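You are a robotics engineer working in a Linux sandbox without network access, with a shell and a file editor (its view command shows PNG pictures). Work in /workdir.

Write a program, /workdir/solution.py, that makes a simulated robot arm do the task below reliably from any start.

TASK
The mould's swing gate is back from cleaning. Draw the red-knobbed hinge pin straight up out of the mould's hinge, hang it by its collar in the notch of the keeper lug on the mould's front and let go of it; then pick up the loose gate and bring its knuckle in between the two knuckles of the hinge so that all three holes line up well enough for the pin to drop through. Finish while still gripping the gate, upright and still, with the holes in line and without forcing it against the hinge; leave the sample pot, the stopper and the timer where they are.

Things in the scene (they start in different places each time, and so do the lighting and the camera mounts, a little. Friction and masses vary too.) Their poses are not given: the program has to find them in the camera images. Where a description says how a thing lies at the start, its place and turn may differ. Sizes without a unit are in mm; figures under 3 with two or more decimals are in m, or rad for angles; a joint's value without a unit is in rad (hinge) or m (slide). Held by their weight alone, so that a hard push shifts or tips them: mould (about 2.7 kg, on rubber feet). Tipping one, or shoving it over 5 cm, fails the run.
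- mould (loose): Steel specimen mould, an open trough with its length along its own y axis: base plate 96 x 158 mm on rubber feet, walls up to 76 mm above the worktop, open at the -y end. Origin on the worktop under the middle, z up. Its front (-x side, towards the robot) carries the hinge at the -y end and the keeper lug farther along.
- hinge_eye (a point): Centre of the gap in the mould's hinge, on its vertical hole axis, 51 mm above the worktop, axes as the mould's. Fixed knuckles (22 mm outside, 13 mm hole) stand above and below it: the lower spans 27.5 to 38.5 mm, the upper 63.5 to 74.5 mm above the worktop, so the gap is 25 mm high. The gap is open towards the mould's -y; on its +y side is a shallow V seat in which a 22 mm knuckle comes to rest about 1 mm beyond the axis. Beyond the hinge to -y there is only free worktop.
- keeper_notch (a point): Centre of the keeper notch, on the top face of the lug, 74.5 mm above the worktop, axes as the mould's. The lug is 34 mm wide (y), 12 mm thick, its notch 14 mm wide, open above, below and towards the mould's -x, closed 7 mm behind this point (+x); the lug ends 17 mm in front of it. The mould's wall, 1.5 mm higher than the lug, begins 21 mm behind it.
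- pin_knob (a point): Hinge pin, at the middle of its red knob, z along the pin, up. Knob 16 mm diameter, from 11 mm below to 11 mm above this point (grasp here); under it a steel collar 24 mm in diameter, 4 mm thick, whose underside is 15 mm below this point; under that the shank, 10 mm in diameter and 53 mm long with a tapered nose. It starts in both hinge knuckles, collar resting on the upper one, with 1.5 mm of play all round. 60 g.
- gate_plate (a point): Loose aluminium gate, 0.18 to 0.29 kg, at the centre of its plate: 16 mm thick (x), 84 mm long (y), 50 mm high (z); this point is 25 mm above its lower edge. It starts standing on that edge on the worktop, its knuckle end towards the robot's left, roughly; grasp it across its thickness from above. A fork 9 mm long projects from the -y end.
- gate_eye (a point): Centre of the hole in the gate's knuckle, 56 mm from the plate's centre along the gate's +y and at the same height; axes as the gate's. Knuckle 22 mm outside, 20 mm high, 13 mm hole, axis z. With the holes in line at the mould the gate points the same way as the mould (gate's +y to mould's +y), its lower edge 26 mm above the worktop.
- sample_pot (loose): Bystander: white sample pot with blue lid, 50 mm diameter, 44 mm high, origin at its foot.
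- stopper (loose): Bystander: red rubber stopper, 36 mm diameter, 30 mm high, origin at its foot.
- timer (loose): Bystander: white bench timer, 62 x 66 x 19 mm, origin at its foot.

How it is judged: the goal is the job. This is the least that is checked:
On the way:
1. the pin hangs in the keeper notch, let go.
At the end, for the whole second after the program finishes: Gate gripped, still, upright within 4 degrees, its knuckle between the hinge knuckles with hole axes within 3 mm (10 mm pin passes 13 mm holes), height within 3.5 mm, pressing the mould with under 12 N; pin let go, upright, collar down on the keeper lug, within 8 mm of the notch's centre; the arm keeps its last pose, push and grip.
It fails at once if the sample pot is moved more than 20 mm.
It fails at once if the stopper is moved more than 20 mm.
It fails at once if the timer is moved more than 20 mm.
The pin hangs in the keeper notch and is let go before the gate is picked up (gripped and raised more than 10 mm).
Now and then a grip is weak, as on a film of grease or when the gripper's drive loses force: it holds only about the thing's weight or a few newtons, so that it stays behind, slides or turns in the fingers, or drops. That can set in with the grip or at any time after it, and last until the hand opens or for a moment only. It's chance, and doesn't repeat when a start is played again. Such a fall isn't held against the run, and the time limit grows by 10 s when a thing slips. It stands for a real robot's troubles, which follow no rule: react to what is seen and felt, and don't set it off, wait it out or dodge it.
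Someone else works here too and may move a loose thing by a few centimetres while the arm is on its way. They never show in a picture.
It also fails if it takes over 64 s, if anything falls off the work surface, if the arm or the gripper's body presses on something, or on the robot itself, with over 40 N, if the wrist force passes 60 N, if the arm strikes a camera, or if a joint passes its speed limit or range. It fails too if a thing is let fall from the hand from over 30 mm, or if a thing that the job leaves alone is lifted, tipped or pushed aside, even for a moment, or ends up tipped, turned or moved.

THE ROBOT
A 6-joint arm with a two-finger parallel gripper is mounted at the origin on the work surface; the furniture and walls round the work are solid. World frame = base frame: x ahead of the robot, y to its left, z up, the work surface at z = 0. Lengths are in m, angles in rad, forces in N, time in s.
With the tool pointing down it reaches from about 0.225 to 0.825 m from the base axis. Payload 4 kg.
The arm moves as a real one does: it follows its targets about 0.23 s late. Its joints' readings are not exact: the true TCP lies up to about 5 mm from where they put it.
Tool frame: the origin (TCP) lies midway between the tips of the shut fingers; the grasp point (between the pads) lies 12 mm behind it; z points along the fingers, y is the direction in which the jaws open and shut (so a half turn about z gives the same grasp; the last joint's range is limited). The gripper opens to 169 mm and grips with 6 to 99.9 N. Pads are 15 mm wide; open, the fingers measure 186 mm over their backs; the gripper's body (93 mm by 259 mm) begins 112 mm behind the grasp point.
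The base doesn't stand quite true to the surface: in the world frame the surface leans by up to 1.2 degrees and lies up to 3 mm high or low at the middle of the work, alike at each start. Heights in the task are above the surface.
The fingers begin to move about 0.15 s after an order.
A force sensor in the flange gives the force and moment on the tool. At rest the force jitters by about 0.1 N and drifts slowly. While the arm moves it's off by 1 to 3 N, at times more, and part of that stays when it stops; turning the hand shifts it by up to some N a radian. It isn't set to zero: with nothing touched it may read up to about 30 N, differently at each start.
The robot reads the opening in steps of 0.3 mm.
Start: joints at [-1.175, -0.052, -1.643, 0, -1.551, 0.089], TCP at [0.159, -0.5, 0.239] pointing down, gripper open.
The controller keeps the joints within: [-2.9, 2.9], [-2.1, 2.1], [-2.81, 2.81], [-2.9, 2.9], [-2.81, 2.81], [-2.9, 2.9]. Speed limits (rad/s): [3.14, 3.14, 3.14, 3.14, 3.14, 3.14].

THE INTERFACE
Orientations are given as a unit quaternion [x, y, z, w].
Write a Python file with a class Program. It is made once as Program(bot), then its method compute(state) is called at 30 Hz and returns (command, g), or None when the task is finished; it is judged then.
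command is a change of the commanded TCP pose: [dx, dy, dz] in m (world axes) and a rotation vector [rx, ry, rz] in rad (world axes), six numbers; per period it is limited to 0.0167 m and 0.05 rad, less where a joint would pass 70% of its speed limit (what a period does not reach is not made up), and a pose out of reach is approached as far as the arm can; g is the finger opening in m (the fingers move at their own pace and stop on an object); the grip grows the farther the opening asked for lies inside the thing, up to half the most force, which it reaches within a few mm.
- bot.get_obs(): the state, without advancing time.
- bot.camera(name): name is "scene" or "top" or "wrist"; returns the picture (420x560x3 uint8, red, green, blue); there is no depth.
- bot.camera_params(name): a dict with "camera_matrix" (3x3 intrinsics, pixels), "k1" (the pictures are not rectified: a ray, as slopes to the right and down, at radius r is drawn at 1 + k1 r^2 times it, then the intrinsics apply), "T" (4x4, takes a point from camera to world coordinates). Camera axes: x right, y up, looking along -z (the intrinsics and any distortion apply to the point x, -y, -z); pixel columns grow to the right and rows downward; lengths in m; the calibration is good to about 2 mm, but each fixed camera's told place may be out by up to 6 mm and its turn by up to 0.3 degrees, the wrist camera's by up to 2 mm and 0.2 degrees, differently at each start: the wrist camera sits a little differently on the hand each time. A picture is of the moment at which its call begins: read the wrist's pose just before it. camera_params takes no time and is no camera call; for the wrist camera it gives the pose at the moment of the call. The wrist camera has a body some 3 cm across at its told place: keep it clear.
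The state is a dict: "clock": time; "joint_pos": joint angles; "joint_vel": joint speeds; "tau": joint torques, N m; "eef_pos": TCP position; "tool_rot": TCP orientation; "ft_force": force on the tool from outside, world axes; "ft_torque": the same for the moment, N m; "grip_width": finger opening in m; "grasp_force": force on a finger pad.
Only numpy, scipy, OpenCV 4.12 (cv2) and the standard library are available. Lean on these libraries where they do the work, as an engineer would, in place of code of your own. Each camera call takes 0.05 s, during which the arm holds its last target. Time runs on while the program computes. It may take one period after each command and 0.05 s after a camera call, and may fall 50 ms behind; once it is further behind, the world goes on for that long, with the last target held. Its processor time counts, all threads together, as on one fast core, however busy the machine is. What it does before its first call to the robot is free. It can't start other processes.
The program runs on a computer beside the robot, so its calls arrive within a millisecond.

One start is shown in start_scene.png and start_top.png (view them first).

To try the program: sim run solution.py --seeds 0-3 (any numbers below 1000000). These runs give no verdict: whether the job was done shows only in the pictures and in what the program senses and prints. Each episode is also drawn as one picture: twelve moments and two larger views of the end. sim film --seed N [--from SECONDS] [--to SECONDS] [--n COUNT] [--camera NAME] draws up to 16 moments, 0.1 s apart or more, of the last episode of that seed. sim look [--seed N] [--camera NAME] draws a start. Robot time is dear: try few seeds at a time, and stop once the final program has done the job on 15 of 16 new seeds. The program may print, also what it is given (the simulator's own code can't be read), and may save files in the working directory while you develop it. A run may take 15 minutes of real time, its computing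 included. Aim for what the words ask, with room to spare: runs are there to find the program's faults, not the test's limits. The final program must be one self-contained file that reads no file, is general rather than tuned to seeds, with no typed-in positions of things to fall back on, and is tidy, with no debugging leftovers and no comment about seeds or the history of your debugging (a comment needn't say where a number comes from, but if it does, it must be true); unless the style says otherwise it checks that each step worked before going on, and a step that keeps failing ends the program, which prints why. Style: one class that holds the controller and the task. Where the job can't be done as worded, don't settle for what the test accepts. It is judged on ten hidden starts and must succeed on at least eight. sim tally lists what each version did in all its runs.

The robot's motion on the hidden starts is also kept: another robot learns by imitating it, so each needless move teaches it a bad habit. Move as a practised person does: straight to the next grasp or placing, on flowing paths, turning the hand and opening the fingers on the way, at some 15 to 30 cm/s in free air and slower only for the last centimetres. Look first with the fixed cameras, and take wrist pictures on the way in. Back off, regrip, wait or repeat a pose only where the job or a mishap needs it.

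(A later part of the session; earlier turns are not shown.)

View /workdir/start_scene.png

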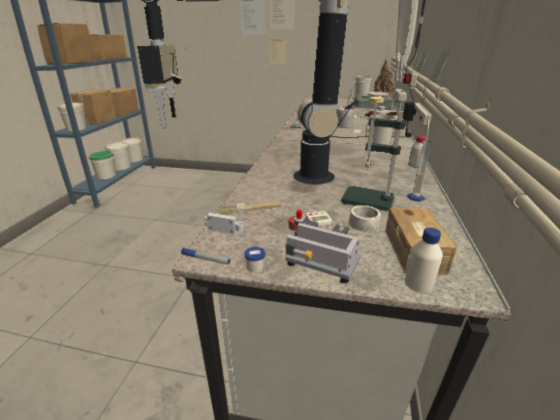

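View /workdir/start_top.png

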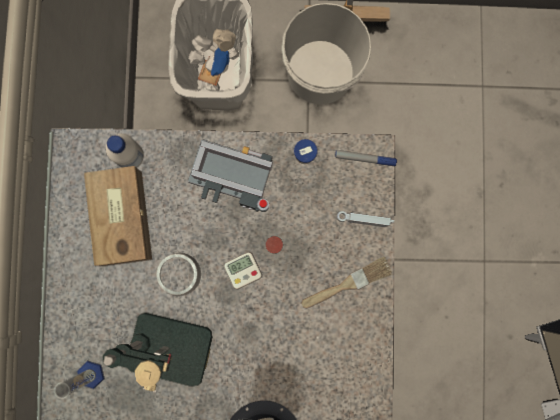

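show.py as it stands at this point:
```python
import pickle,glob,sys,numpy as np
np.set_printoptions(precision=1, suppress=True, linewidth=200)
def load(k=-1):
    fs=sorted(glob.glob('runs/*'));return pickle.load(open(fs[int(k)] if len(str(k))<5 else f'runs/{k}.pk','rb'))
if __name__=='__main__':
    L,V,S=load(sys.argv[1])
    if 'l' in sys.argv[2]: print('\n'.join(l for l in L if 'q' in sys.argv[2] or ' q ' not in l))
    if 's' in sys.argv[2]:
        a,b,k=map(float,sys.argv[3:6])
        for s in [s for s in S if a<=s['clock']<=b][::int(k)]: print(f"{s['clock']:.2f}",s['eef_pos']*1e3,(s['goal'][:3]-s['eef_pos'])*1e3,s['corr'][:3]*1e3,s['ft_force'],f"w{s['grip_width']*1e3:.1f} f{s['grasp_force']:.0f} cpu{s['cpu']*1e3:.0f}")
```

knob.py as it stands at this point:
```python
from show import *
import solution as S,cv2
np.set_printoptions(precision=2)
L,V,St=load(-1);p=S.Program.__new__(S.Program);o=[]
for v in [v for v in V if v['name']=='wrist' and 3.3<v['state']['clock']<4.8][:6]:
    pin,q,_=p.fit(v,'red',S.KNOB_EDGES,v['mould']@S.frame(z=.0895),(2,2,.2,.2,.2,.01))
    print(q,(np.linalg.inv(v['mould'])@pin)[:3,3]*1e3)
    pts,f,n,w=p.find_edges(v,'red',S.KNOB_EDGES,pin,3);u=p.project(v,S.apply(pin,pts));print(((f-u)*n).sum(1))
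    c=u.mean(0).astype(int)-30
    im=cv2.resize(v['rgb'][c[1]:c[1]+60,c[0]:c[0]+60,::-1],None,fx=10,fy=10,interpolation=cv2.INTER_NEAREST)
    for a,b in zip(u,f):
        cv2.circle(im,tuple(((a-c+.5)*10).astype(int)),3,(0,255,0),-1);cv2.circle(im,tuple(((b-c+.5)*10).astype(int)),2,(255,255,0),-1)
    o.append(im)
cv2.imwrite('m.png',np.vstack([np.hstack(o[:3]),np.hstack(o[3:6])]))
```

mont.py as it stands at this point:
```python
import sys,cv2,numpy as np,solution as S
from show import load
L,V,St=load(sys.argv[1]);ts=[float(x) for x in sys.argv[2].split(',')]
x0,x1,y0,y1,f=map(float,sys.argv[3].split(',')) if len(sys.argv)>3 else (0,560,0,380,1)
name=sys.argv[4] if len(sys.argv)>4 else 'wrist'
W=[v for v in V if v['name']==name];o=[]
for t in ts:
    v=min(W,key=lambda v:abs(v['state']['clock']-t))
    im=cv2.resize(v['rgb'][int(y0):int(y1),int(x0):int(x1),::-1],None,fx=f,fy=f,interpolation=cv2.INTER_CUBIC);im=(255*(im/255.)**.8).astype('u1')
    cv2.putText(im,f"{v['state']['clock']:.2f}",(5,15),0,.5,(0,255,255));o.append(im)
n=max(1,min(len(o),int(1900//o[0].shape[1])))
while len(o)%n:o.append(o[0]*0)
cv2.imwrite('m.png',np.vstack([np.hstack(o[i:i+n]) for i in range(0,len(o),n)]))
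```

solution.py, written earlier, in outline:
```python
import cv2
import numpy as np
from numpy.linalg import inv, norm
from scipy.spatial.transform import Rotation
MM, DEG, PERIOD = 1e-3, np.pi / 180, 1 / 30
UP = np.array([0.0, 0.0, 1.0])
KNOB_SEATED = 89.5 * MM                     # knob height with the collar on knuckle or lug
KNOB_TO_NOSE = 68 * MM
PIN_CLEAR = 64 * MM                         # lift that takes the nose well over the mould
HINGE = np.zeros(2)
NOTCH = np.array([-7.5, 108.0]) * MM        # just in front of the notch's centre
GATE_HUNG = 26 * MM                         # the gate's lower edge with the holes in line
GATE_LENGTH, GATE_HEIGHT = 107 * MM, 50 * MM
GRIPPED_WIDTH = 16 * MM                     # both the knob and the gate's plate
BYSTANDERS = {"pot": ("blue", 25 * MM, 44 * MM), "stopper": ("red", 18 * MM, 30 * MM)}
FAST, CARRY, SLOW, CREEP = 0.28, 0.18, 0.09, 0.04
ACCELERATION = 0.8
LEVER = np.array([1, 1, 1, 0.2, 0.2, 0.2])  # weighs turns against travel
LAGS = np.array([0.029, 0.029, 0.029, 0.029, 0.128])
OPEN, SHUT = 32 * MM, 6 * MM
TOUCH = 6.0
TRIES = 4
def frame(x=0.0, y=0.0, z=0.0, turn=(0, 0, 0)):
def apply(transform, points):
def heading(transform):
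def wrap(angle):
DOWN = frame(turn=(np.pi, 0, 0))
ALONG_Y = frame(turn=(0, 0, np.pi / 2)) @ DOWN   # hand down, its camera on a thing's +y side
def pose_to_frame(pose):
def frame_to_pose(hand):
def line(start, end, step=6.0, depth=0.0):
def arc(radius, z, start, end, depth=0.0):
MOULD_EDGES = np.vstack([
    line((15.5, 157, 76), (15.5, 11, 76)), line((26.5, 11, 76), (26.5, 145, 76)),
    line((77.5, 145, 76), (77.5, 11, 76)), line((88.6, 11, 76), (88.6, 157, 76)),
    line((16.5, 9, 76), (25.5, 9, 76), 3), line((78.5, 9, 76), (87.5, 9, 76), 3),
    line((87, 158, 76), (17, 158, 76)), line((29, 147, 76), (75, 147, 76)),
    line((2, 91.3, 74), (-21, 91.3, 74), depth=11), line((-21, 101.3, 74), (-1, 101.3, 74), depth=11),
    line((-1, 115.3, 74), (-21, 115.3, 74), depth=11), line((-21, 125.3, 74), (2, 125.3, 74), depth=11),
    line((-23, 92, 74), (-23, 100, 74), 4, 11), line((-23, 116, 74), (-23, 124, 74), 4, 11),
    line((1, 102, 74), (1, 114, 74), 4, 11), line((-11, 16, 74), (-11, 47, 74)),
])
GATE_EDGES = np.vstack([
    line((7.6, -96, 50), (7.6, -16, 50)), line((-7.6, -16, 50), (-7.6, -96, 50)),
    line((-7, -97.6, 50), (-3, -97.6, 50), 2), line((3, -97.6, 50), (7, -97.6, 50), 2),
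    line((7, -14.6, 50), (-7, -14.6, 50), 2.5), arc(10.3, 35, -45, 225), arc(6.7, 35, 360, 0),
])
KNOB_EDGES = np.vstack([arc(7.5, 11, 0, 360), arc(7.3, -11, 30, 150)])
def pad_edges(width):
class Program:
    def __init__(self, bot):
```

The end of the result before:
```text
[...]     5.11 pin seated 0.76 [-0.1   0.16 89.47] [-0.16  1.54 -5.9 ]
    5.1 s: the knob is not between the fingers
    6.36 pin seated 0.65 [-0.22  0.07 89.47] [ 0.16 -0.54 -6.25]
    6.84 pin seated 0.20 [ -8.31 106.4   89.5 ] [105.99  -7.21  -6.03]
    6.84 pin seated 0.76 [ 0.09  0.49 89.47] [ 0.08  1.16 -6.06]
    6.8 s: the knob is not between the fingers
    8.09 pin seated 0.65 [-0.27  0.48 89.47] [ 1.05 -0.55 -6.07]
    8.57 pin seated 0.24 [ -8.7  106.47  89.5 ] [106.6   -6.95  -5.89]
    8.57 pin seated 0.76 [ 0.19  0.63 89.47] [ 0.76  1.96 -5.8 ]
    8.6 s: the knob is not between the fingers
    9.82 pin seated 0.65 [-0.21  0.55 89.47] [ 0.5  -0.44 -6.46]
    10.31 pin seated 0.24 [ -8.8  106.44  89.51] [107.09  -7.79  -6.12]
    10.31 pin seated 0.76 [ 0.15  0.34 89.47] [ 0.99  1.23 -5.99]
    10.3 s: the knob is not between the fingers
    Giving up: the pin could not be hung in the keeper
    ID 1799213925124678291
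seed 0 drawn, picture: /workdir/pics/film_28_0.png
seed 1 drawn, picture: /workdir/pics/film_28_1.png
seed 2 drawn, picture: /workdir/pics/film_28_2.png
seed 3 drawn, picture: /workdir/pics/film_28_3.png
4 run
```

```bash
cd /workdir; ls runs; python3 show.py 1799213925124585432 lqs 2 9 3; sed -i 's/load(-1)/load(sys.argv[1])/' knob.py; python3 knob.py 1799213925230350120;  cp m.png w.png; python3 mont.py 1799213925124585432 3,3.3,3.6,4,4.5,5.6
```

View /workdir/m.png

```text
1799213772988259075.pk
1799213925124585432.pk
1799213925124678291.pk
1799213925205278781.pk
1799213925230350120.pk
0.00 mould 0.94 [507.13  28.67  -0.  ] 15.42
0.00 gate 1.00 [491.73 -61.74  -0.  ] 13.65
0.53 camera 1.00 [ 0.41  1.02 -0.08]
3.17     q 0.76 82
3.17   mould [510.74  33.61   2.03] [-0.12  0.15] 15.40 0.57
3.42     q 0.81 100
3.42   mould [510.48  33.48   2.65] [-0.11  0.51] 15.30 0.43
3.67     q 0.75 108
3.67   mould [510.54  33.72   2.47] [-0.09  0.49] 15.37 0.35
3.92     q 0.77 108
3.92   mould [510.56  33.85   2.25] [-0.14  0.49] 15.35 0.31
4.17     q 0.78 108
4.17   mould [510.62  33.93   2.02] [-0.19  0.45] 15.37 0.27
5.59     q 0.78 108
5.59   mould [510.68  33.97   1.91] [-0.25  0.43] 15.38 0.24
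5.59 pin seated 0.00 [ -7.76 108.58  89.5 ] [108.5   -6.24  -5.55]
5.59 pin seated 0.24 [-1.63 -0.7  89.5 ] [-0.78 -0.   -5.71]
2.01 [ 321.2 -255.9  208. ] [39.1 60.4 -7.3] [-0.7  0.1 -2.2] [ 2.2 -3.4 -4. ] w32.0 f0 cpu1
2.11 [ 336.5 -232.5  205.1] [39.1 60.3 -7.3] [-0.8  0.1 -2.1] [ 1.3 -2.3 -3.2] w32.0 f0 cpu2
2.21 [ 351.7 -209.2  202.6] [39.1 60.2 -7.7] [-0.9  0.1 -2.2] [ 2.2 -1.3 -3.3] w32.0 f0 cpu1
2.31 [ 367.  -185.8  200.1] [39.1 60.2 -8.1] [-1.   0.  -2.6] [ 2.  -2.2 -1.9] w32.0 f0 cpu1
2.41 [ 381.  -161.8  195.7] [40.3 59.5 -6.5] [-0.6 -0.3 -2.1] [ 0.3 -2.1 -3.1] w32.0 f0 cpu1
2.51 [ 395.7 -138.2  192. ] [40.9 59.2 -5.7] [ 0.1 -0.7 -1.2] [-0.3 -0.6 -3. ] w32.0 f0 cpu1
2.61 [ 411.2 -115.1  189.4] [40.7 59.4 -6. ] [ 0.5 -1.  -0.8] [-0.5 -1.3 -2.2] w32.0 f0 cpu2
2.71 [426.8 -92.2 187.2] [39.8 58.8 -8. ] [ 0.7 -1.  -0.8] [-0.4 -2.5 -2.5] w32.0 f0 cpu1
2.81 [442.3 -69.4 184.6] [ 36.5  54.7 -13.6] [ 0.7 -0.9 -0.8] [-0.9 -1.8 -1.6] w32.0 f0 cpu1
2.91 [456.9 -47.5 180.4] [ 31.5  47.6 -19.9] [ 0.8 -0.9 -0.9] [-1.3 -1.7 -2.8] w32.0 f0 cpu3
3.01 [469.7 -27.8 173.7] [ 26.   38.9 -24.9] [ 1.  -0.9 -0.9] [-2.3 -0.8 -2.4] w32.0 f0 cpu1
3.11 [480.2 -11.3 164.6] [ 20.6  30.3 -27.3] [ 1.3 -0.9 -0.7] [-1.1 -1.8 -3.3] w32.0 f0 cpu1
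3.26 [491.9   7.3 148.8] [ 13.5  18.7 -20. ] [ 1.7 -0.9 -0.5] [-1.  -0.8 -3.8] w32.0 f0 cpu1
3.36 [496.9  15.2 140.2] [ 11.9  15.9 -17.9] [ 2.3 -1.  -0.4] [-3.3 -1.5 -3.4] w32.0 f0 cpu1
3.51 [504.   24.9 129.5] [  5.9   8.4 -11.1] [ 2.3 -1.2 -0.2] [-2.7 -0.9 -3.7] w32.0 f0 cpu1
3.61 [506.8  28.3 124.4] [  3.4   5.6 -10.7] [ 2.3 -0.9 -0.1] [-2.4 -1.6 -3.9] w32.0 f0 cpu1
3.76 [510.8  31.4 119.7] [ -0.5   2.6 -15. ] [ 1.6 -0.6 -0.7] [-2.  -1.4 -3.7] w32.0 f0 cpu1
3.86 [511.7  32.5 115.2] [ -1.3   1.8 -19.6] [ 0.7 -0.4 -1.5] [-2.4 -1.7 -2.4] w32.0 f0 cpu1
4.01 [510.3  33.2 103.5] [  0.1   1.3 -15. ] [ 0.9 -0.2 -1. ] [-3.  -1.2 -4. ] w32.0 f0 cpu1
4.11 [509.5  33.3  96.5] [  0.9   1.2 -10.3] [ 1.4  0.1 -0.4] [-1.6 -1.4 -3.7] w32.0 f0 cpu1
4.26 [509.4  32.9  89.6] [ 1.   1.6 -4.2] [ 1.8  0.7 -0.1] [-2.5 -2.3 -3.3] w32.0 f0 cpu1
4.36 [509.6  33.2  87.5] [ 0.7  1.4 -2.4] [ 2.   1.2 -0. ] [-2.8 -1.5 -3.4] w32.0 f0 cpu1
4.46 [510.   34.   86.5] [ 0.4  0.6 -1.5] [ 2.   1.1 -0.1] [-3.  -2.4 -2.9] w32.0 f0 cpu1
4.56 [510.2  34.6  85.9] [ 0.2  0.  -0.9] [ 2.   1.  -0.2] [-2.6 -1.8 -3.3] w26.5 f0 cpu1
4.66 [510.3  34.8  85.5] [ 0.1 -0.3 -0.6] [ 2.   0.8 -0.3] [-2.5 -2.2 -3.3] w9.5 f0 cpu1
4.76 [510.3  34.8  85.3] [ 0.  -0.2 -0.4] [ 2.   0.7 -0.3] [-2.4 -2.1 -3. ] w6.5 f0 cpu2
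4.86 [510.2  35.1  85. ] [ 0.2 -0.5 -0.1] [ 2.1  0.6 -0.3] [-2.6 -2.  -2.8] w6.2 f0 cpu1
4.96 [510.1  35.3  84.9] [ 0.2 -0.7  0. ] [ 2.2  0.2 -0.3] [-3.  -2.3 -2.9] w6.2 f0 cpu1
5.06 [510.2  35.5  84.9] [ 0.2 -0.9  0.1] [ 2.2 -0.  -0.3] [-2.5 -2.1 -2.4] w5.9 f0 cpu1
5.16 [510.2  35.3  84.9] [ 0.1 -0.8  0.1] [ 2.3 -0.3 -0.2] [-2.4 -2.3 -2.8] w5.9 f0 cpu1
5.26 [510.2  35.   84.9] [ 0.1 -0.5  0.1] [ 2.3 -0.3 -0.2] [-2.7 -1.7 -2.5] w7.1 f0 cpu1
5.36 [510.3  34.7  84.9] [ 0.1 -0.1  0.9] [ 2.3 -0.3 -0.2] [-2.6 -1.7 -2.7] w24.6 f0 cpu2
5.46 [510.3  34.5  84.9] [0.1 0.1 9. ] [ 2.3 -0.2 -0.1] [-2.5 -2.  -2.8] w31.1 f0 cpu2
5.56 [509.6  34.4  84.9] [ 0.8  0.2 20.5] [ 2.6 -0.1  0.7] [-1.8 -2.  -3.7] w32.0 f0 cpu2
0.76 [ 1.35  0.3  89.5 ]
[ 0.05 -0.2  -0.35  0.07  0.12 -0.12  0.22 -0.01 -0.44  0.05 -0.05  0.04 -0.05 -0.    0.27 -0.01 -0.06  0.09 -0.06  0.97  1.75  2.    1.99  1.89  1.47]
0.76 [ 1.42  0.17 89.5 ]
[ 0.03 -0.27 -0.54  0.11  0.05 -0.06  0.26  0.02 -0.4  -0.   -0.12 -0.01  0.12 -0.02  0.35 -0.11  0.05  0.05 -0.09  0.93  1.64  1.51  2.    1.78  1.51]
0.76 [ 1.48  0.12 89.5 ]
[-0.03 -0.28 -0.34  0.11  0.24  0.07  0.13 -0.   -0.39  0.02 -0.26  0.08  0.07  0.08  0.37 -0.06 -0.    0.28 -0.11  1.1   1.83  1.74  1.97  1.94  1.63]
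0.76 [ 1.46  0.02 89.5 ]
[-0.05 -0.26 -0.32  0.25  0.01  0.04  0.33 -0.01 -0.4   0.01 -0.24  0.09  0.04  0.1   0.07  0.06 -0.03  0.21 -0.13  1.15  2.    1.68  1.99  2.    1.68]
0.6470588235294118 [-0.24  0.05 89.49]
[-0.09  0.12 -0.    0.06  0.25 -0.26  0.18  0.03  0.36  0.   -0.02  0.96  1.78  1.94  2.05  2.08  1.8 ]
Traceback (most recent call last):
  File "/workdir/knob.py", line 14, in <module>
    cv2.imwrite('m.png',np.vstack([np.hstack(o[:3]),np.hstack(o[3:6])]))
                        ~~~~~~~~~^^^^^^^^^^^^^^^^^^^^^^^^^^^^^^^^^^^^^^
ValueError: all the input array dimensions except for the concatenation axis must match exactly, but along dimension 1, the array at index 0 has size 1800 and the array at index 1 has size 1200
```

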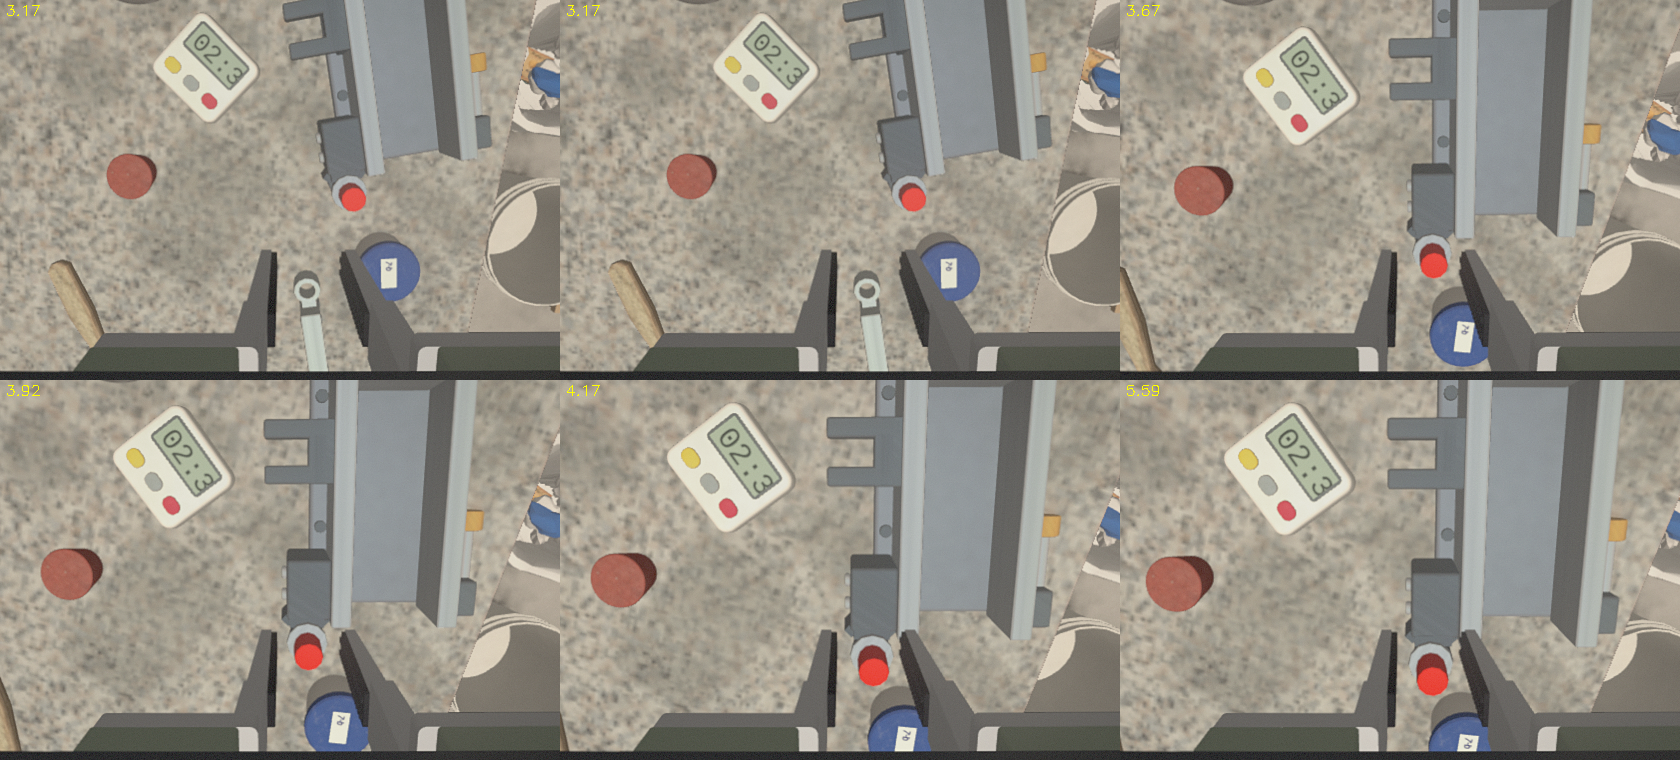

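```bash
cd /workdir; cat > ov.py <<'E'
from show import *
import solution as S,cv2
np.set_printoptions(precision=2)
p=S.Program.__new__(S.Program)
def ov(v,E,T,col='grey',f=3,im=None):
    if im is None: im=cv2.resize(v['rgb'][:,:,::-1],None,fx=f,fy=f,interpolation=cv2.INTER_CUBIC)
    pts,fo,n,w=p.find_edges(v,col,E,T,2);u=p.project(v,S.apply(T,pts));e=abs(((fo-u)*n).sum(1))
    for a,g in zip(u,(e<.8)&(w>.15)): cv2.circle(im,tuple(((a+.5)*f).astype(int)),2,(0,255,0) if g else (255,0,255),-1)
    return im
if __name__=='__main__':
    L,V,St=load(sys.argv[1]);o=[]
    for t in sys.argv[2].split(','):
        v=min([v for v in V if v['name']=='wrist'],key=lambda v:abs(v['state']['clock']-float(t)))
        im=ov(v,S.MOULD_EDGES,v['mould']);im=ov(v,S.GATE_EDGES,v['gate'] if v['held'] is None else v['hand']@v['held'],im=im)
        for s in v['shields']: cv2.polylines(im,[(s*3).astype(int)],True,(255,255,0))
        o.append(im[:1140,600:1540])
    cv2.imwrite('m.png',np.hstack(o))
E
python3 ov.py 1799213925124585432 3.42,5.59
```

View /workdir/m.png

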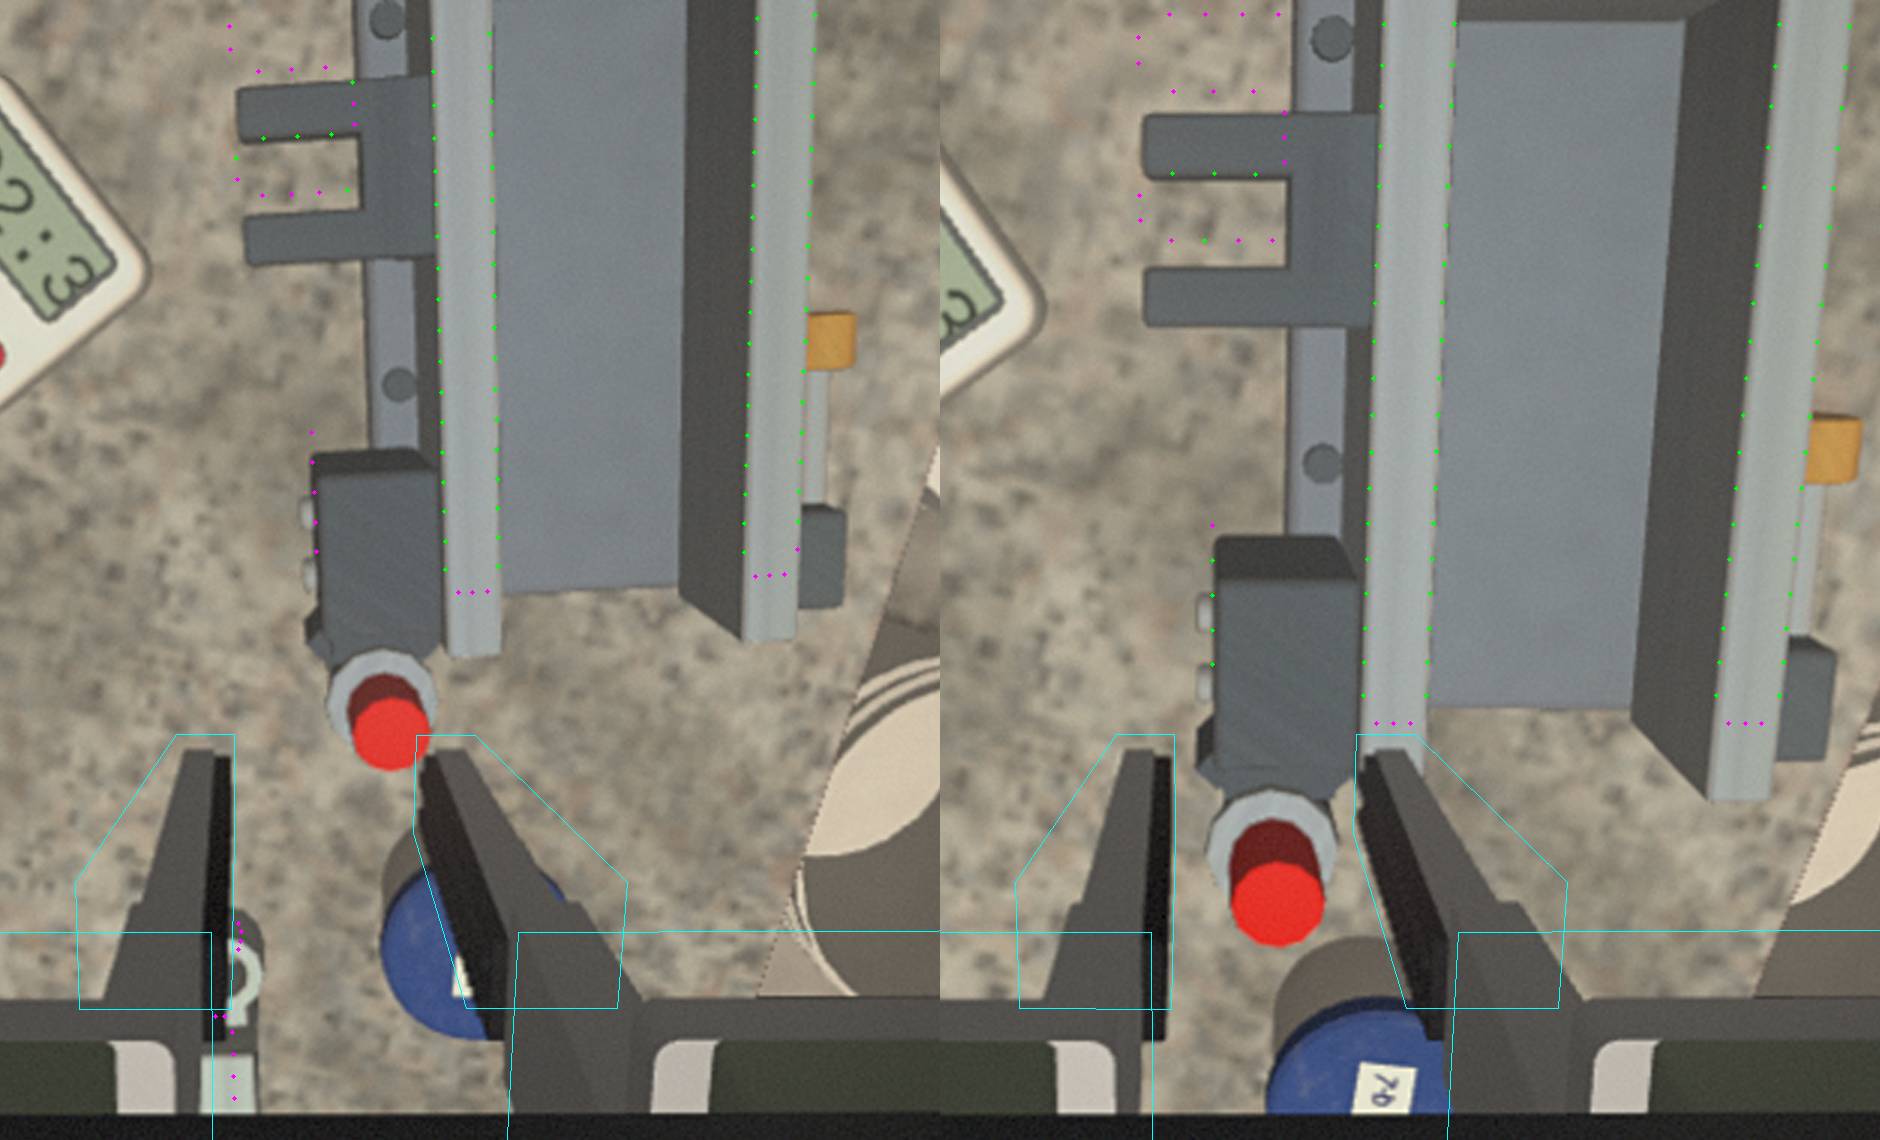

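```bash
cd /workdir; python3 mont.py 1799213925230350120 12,13.9,14.8,15.1,19.4,20,20.4,21 230,410,0,270,2.6; cp m.png w.png
python3 - <<'E'
from show import *
import solution as S,cv2
L,V,St=load('1799213925230350120');p=S.Program.__new__(S.Program)
W=[v for v in V if v['name']=='wrist'];o=[]
for t in (4.1,12.2,14.8,15.1,19.4,21):
    v=min(W,key=lambda v:abs(v['state']['clock']-t))
    T,q,_=p.fit(v,'grey',S.MOULD_EDGES,v['mould'],(3,3,2,.05,.05,1))
    X,Y=np.meshgrid(np.arange(-20,30,1/12),np.arange(25,-25,-1/12))
    m=p.project(v,S.apply(T,np.dstack([X,Y,X*0+74.5])*1e-3)).astype('f4')
    im=cv2.remap(v['rgb'],m,None,cv2.INTER_CUBIC)[:,:,::-1];im=(255*(im/255.)**.7).astype('u1').copy()
    for r in (6.5,11): cv2.circle(im,(240,300),int(r*12),(0,255,0))
    o.append(im)
cv2.imwrite('m.png',np.vstack([np.hstack(o[:3]),np.hstack(o[3:])]))
E
```

View /workdir/m.png

View /workdir/w.png

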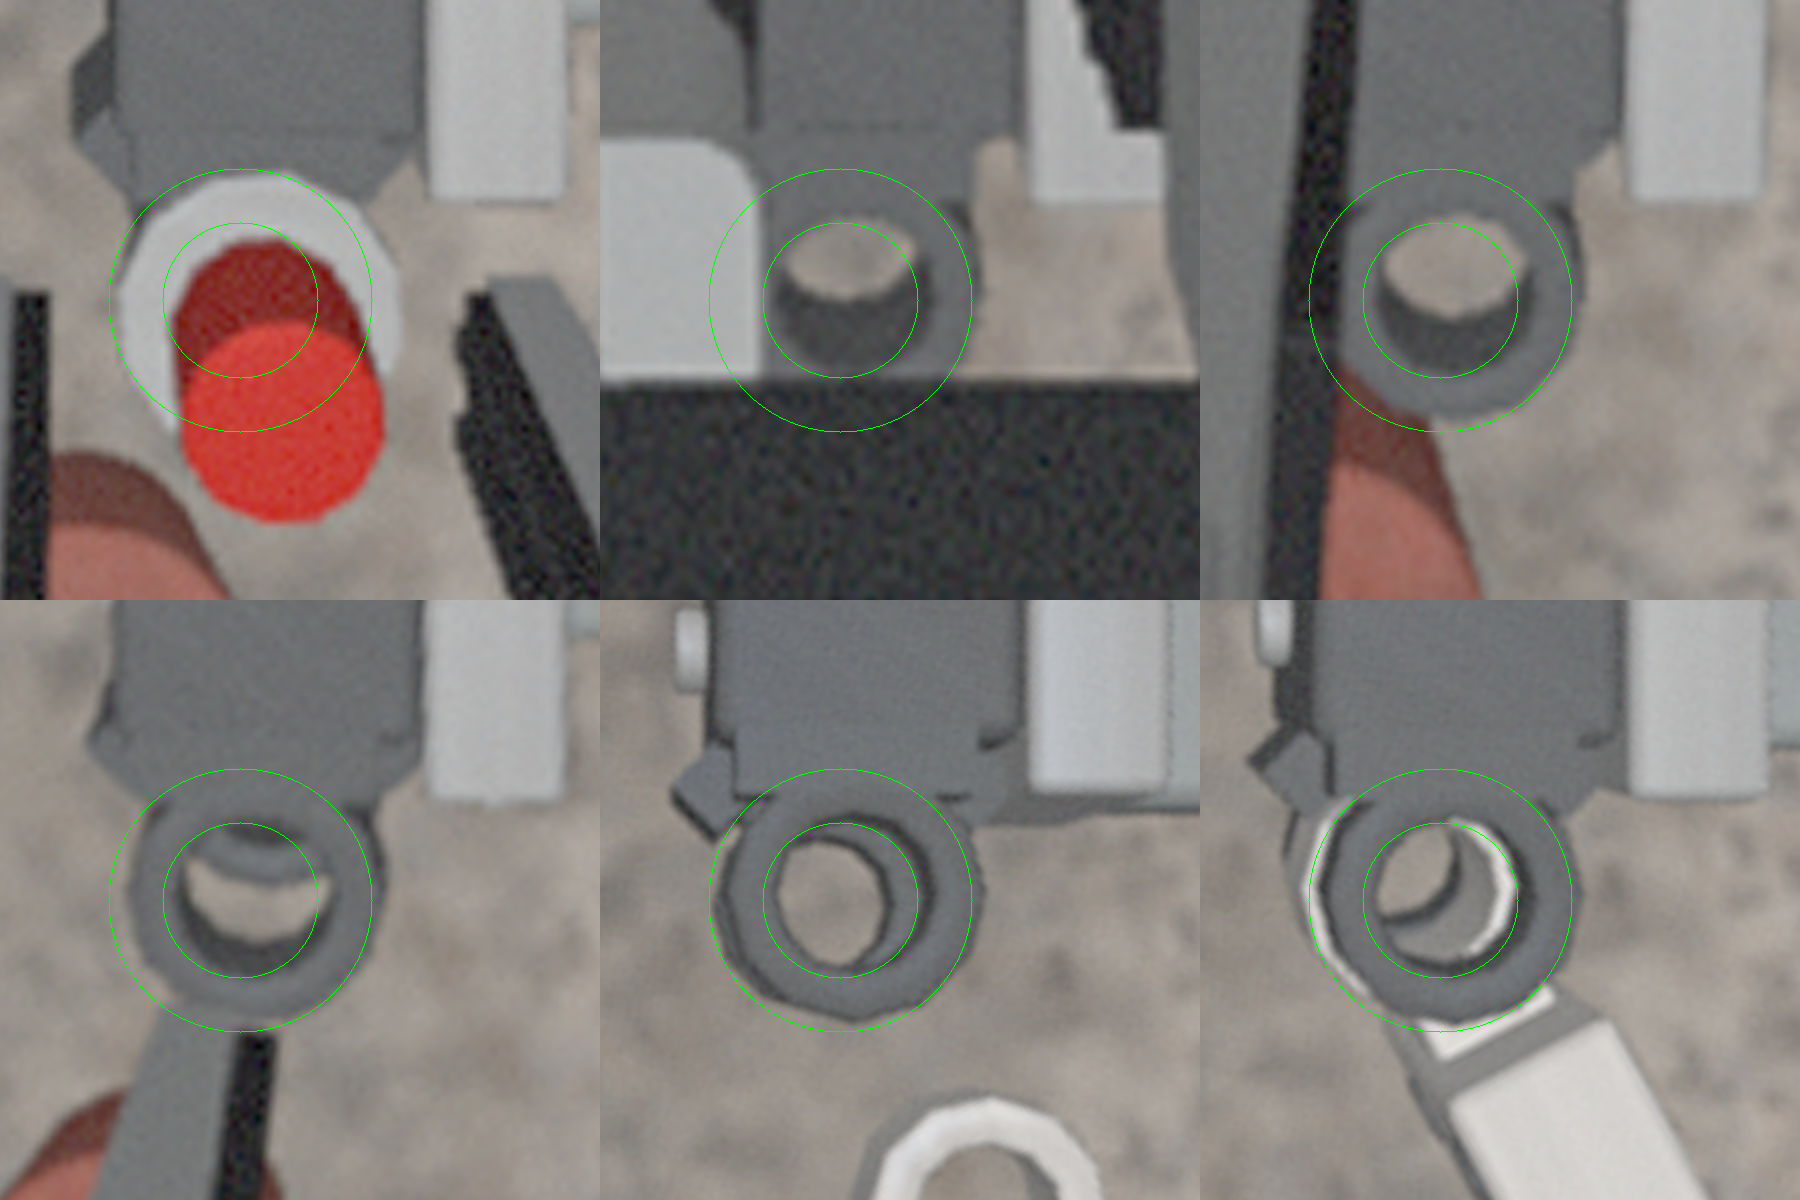

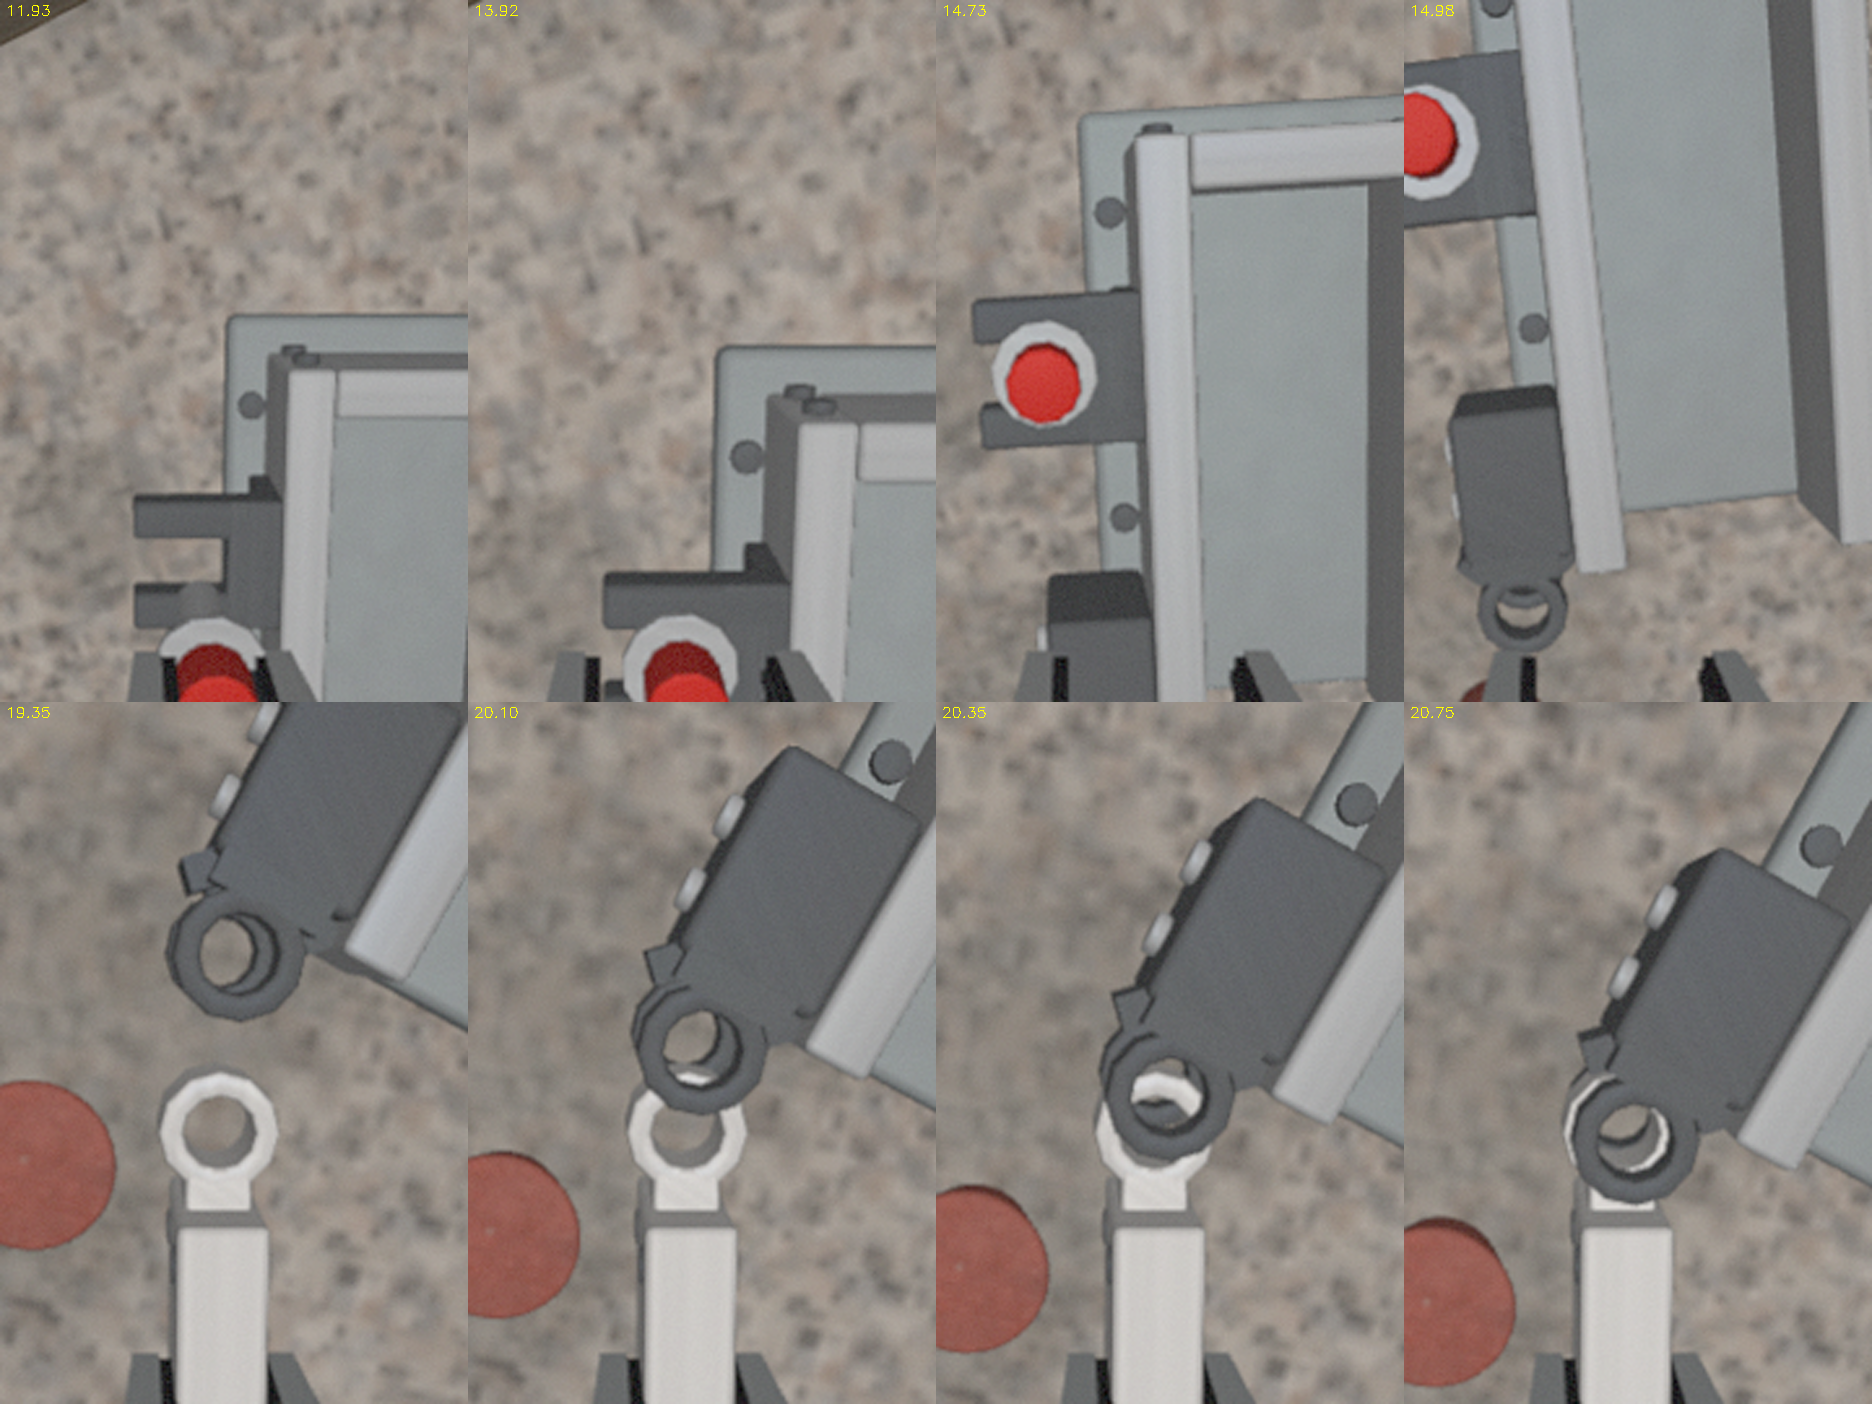

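```bash
cd /workdir; cat > ba2.py <<'E'
from show import *
import solution as S,cv2
from solution import line,arc,frame,apply,inv,MM,DEG
from scipy.optimize import least_squares
from scipy.sparse import lil_matrix
np.set_printoptions(precision=2)
p=S.Program.__new__(S.Program)
def bundle(make,P0,sig,views,doubt,col='grey',rounds=2):
    keys=list(P0);x0=np.array([P0[k] for k in keys],float);x=x0.copy();sg=np.array([sig.get(k,1.) for k in keys]);K=len(keys)
    mk=lambda x:make(dict(zip(keys,x)))
    Ts=[T for v,T in views]
    for it in range(rounds):
        obs=[];E=mk(x);dE=[(mk(x+e*.01)-E)[:,:3]/.01 for e in np.eye(K)]
        for (v,T0),T in zip(views,Ts):
            T,q,_=p.fit(v,col,E,T,doubt)
            sh=p.visible
            p.visible=lambda v,P:np.ones(len(P),bool)
            pts,f,n,w=p.find_edges(v,col,E,T,3);del p.visible
            m=p.visible(v,apply(T,pts));obs.append((v,T0,T,pts[m],f[m],n[m],w[m],np.array(dE)[:,m]))
        def res(y):
            out=[(y[:K]-x0)/sg*.3]
            for j,(v,T0,T,pts,f,n,w,d) in enumerate(obs):
                c=y[K+6*j:K+6*j+6];T2=T@frame(*c[:3]*MM,turn=c[3:]*DEG);r=((p.project(v,apply(T2,pts+np.tensordot(y[:K]-x,d,1)))-f)*n).sum(1)*w
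                out.append(r/np.sqrt(1+(r/.4)**2)**.8);D=inv(T0)@T2;out.append(np.r_[D[:3,3]/MM,S.Rotation.from_matrix(D[:3,:3]).as_rotvec()/DEG]/doubt*.3)
            return np.concatenate(out)
        N=K+sum(len(o[3])+6 for o in obs);sp=lil_matrix((N,K+6*len(obs)));sp[:,:K]=1;i=K
        for j,o in enumerate(obs): sp[i:i+len(o[3])+6,K+6*j:K+6*j+6]=1;i+=len(o[3])+6
        s=least_squares(res,np.r_[x,np.zeros(6*len(obs))],jac_sparsity=sp,max_nfev=25);x=s.x[:K]
        Ts=[o[2]@frame(*s.x[K+6*j:K+6*j+3]*MM,turn=s.x[K+6*j+3:K+6*j+6]*DEG) for j,o in enumerate(obs)]
    print({k:round(float(a),2) for k,a in zip(keys,x)},'med',np.median(abs(s.fun)))
    return Ts,mk(x)
def mould(q):
    g=q.get;lz=74
    K=arc(g('kr'),74.5,200,340);K[:,0]+=g('kx')*MM;K[:,1]+=g('ky')*MM
    return np.vstack([line((g('fo'),156,76),(g('fo'),10,76)),line((g('fi'),10,76),(g('fi'),144,76)),line((g('bi'),144,76),(g('bi'),10,76)),line((g('bo'),10,76),(g('bo'),156,76)),
    line((15.5,g('fe'),76),(24.5,g('fe'),76),3),line((77.5,g('fe'),76),(86.5,g('fe'),76),3),line((86,g('eo'),76),(16,g('eo'),76)),line((28,g('ei'),76),(74,g('ei'),76)),
    line((1,g('l0'),lz),(-22,g('l0'),lz),depth=11),line((-22,g('l1'),lz),(-2,g('l1'),lz),depth=11),line((-2,g('l2'),lz),(-22,g('l2'),lz),depth=11),line((-22,g('l3'),lz),(1,g('l3'),lz),depth=11),
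    line((g('t'),91,lz),(g('t'),99,lz),4,11),line((g('t'),115,lz),(g('t'),123,lz),4,11),line((g('nb'),101,lz),(g('nb'),113,lz),4,11),line((g('hb'),15,lz),(g('hb'),46,lz)),
    line((76,10,g('zf')),(76,140,g('zf')),9),K])
def gate(q):
    g=q.get;h=g('h')
    return np.vstack([line((h,-96,50),(h,-16,50)),line((-h,-16,50),(-h,-96,50)),line((-7,g('e'),50),(-3,g('e'),50),2),line((3,g('e'),50),(7,g('e'),50),2),line((7,g('f'),50),(-7,g('f'),50),2.5),arc(g('ro'),g('zr'),-45,225),arc(g('ri'),g('zr'),360,0)])
if __name__=='__main__':
    L,V,St=load('1799213925230350120');W=[v for v in V if v['name']=='wrist']
    lean=lambda T,t:frame(*T[:3,3],turn=(-t[1]*DEG,t[0]*DEG,0))@frame(turn=(0,0,S.heading(T)))
    mv=[(v,v['mould']@frame(.0011,.001)) for v in W if v['state']['clock']>10.8 and p.visible(v,apply(v['mould'],S.MOULD_EDGES[:,:3])).sum()>30]
    Ts,E=bundle(mould,dict(fo=14.5,fi=25.5,bi=76.5,bo=87.5,fe=8,eo=157.5,ei=146,l0=90,l1=100,l2=114,l3=124,t=-24,nb=0,hb=-12,zf=28,kr=10.5,kx=0,ky=0),dict(zf=5,kx=.01,ky=.01,bo=.3,fo=.3),mv,np.array((3,3,2,.5,.5,1)))
    for (v,_),T in zip(mv,Ts): print(f"{v['state']['clock']:.2f}",T[:3,3]/MM,T[:2,2]/DEG)
    gv=[(v,v['gate'] if v['held'] is None else v['hand']@v['held']) for v in W if 15.3<v['state']['clock']<19.6]
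    Ts,E=bundle(gate,dict(h=7.6,e=-97.6,f=-14.6,ro=10.3,ri=6.7,zr=35),dict(zr=.3),gv,np.array((3,3,1,.5,.5,1)))
    for (v,_),T in zip(gv,Ts): print(f"{v['state']['clock']:.2f}",T[:3,3]/MM,T[:2,2]/DEG,(inv(v['hand'])@T)[:3,3]/MM)
    kv=[(v,v['mould']@frame(z=.0895)) for v in W if 3.2<v['state']['clock']<4.3]+[(v,v['mould']@frame(-.007,.108,.0895)) for v in W if 13.9<v['state']['clock']<15]
    Ts,E=bundle(lambda q:np.vstack([arc(q['rt'],q['zt'],0,360),arc(q['rb'],q['zb'],40,140)]),dict(rt=7.5,zt=11,rb=7.3,zb=-9),dict(zb=4,zt=.01),kv,np.array((3,3,.1,.05,.05,.01)),'red')
    for (v,_),T in zip(kv,Ts): print(f"{v['state']['clock']:.2f}",(inv(v['mould'])@T)[:3,3]/MM)
E
python3 ba2.py
```

```text
{'fo': 14.64, 'fi': 25.71, 'bi': 76.65, 'bo': 87.87, 'fe': 8.07, 'eo': 157.14, 'ei': 146.1, 'l0': 90.17, 'l1': 99.75, 'l2': 114.26, 'l3': 123.76, 't': -23.72, 'nb': 0.06, 'hb': -12.34, 'zf': 31.04, 'kr': 10.04, 'kx': -0.0, 'ky': 0.0} med 0.08666403941198586
10.93 [425.21   2.2    0.37] [-1.02  0.78]
11.18 [425.12   1.73   0.23] [-1.03  1.03]
11.43 [425.03   2.33   0.58] [-0.96  0.91]
11.68 [425.24   2.74   0.18] [-1.02  0.55]
11.93 [425.21   2.83   0.24] [-0.99  0.61]
12.18 [425.34   2.97  -0.09] [-1.05  0.42]
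12.43 [425.11   2.78   0.31] [-0.98  0.63]
12.68 [425.     2.76   0.46] [-0.94  0.66]
12.93 [425.13   2.86   0.09] [-0.96  0.53]
13.18 [424.91   2.79   0.53] [-0.9   0.66]
13.43 [424.97   2.69   0.45] [-0.88  0.64]
13.92 [424.94   2.69   0.4 ] [-0.95  0.69]
14.02 [424.89   2.69   0.6 ] [-0.88  0.71]
14.23 [424.76   2.81   1.02] [-0.84  0.74]
14.48 [425.21   2.79   0.06] [-1.02  0.55]
14.73 [425.27   2.04  -0.18] [-1.17  0.69]
14.98 [425.21   2.16   0.26] [-1.11  0.72]
15.23 [425.26   1.93  -0.25] [-1.13  0.56]
18.85 [424.99   0.93  -0.43] [-1.11  0.73]
19.10 [425.01   1.02  -0.43] [-1.09  0.68]
19.35 [425.04   1.09  -0.46] [-1.1   0.63]
19.60 [424.99   0.98  -0.37] [-1.07  0.7 ]
19.85 [424.89   1.33  -0.12] [-1.01  0.59]
20.10 [424.96   1.55  -0.06] [-0.99  0.62]
20.35 [425.04   1.8   -0.19] [-0.98  0.49]
20.60 [425.02   1.85  -0.13] [-0.95  0.51]
20.75 [424.98   1.83  -0.07] [-0.94  0.53]
{'h': 7.67, 'e': -97.57, 'f': -14.31, 'ro': 10.3, 'ri': 6.67, 'zr': 35.34} med 0.09163277984600153
15.48 [461.58 -89.49   1.1 ] [-0.93  0.56] [ 18.14  16.35 107.48]
15.73 [461.44 -89.73   0.74] [-0.87  0.62] [38.14  6.77 85.55]
15.98 [461.53 -89.74   0.78] [-1.13  0.6 ] [47.63  2.23 69.84]
16.23 [461.48 -89.7    0.82] [-1.13  0.54] [50.44  0.01 57.15]
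16.48 [461.42 -89.74   0.73] [-1.07  0.64] [51.23 -0.13 40.36]
16.73 [461.35 -89.76   0.64] [-0.97  0.7 ] [52.01 -0.12 28.37]
17.08 [461.4  -89.71   0.84] [-1.35  0.83] [52.3  -0.33 24.57]
17.13 [461.42 -89.7    0.86] [-1.36  0.83] [52.29 -0.33 24.56]
17.35 [461.39 -89.69   0.84] [-1.31  0.81] [52.3  -0.43 24.62]
17.60 [457.89 -89.23   9.78] [-0.83  0.87] [52.11 -0.34 24.88]
17.85 [461.05 -87.1   28.26] [-1.55  1.02] [52.19 -0.32 24.73]
18.10 [455.52 -74.03  32.45] [-1.46  0.85] [52.23 -0.37 24.75]
18.35 [449.23 -59.16  33.35] [-1.57  0.74] [52.28 -0.36 24.57]
18.60 [439.73 -45.22  31.38] [-1.51  0.79] [52.2  -0.3  24.72]
18.85 [433.04 -34.48  30.48] [-1.51  0.72] [52.16 -0.24 24.74]
19.10 [429.4  -30.87  28.47] [-1.41  0.73] [52.11 -0.27 24.84]
19.35 [429.05 -30.01  26.41] [-1.42  0.75] [52.18 -0.28 24.71]
{'rt': 7.54, 'zt': 11.0, 'rb': 7.0, 'zb': -8.49} med 0.0970858264823366
3.32 [ 1.36  0.27 89.49]
3.57 [ 1.44  0.17 89.49]
3.82 [ 1.49  0.12 89.49]
4.07 [ 1.47  0.05 89.49]
13.92 [ -7.02 107.95  89.51]
14.02 [ -6.95 107.98  89.51]
14.23 [ -6.95 107.93  89.5 ]
14.48 [ -6.82 107.94  89.51]
14.73 [ -6.94 107.97  89.5 ]
14.98 [ -7.03 108.03  89.5 ]
```

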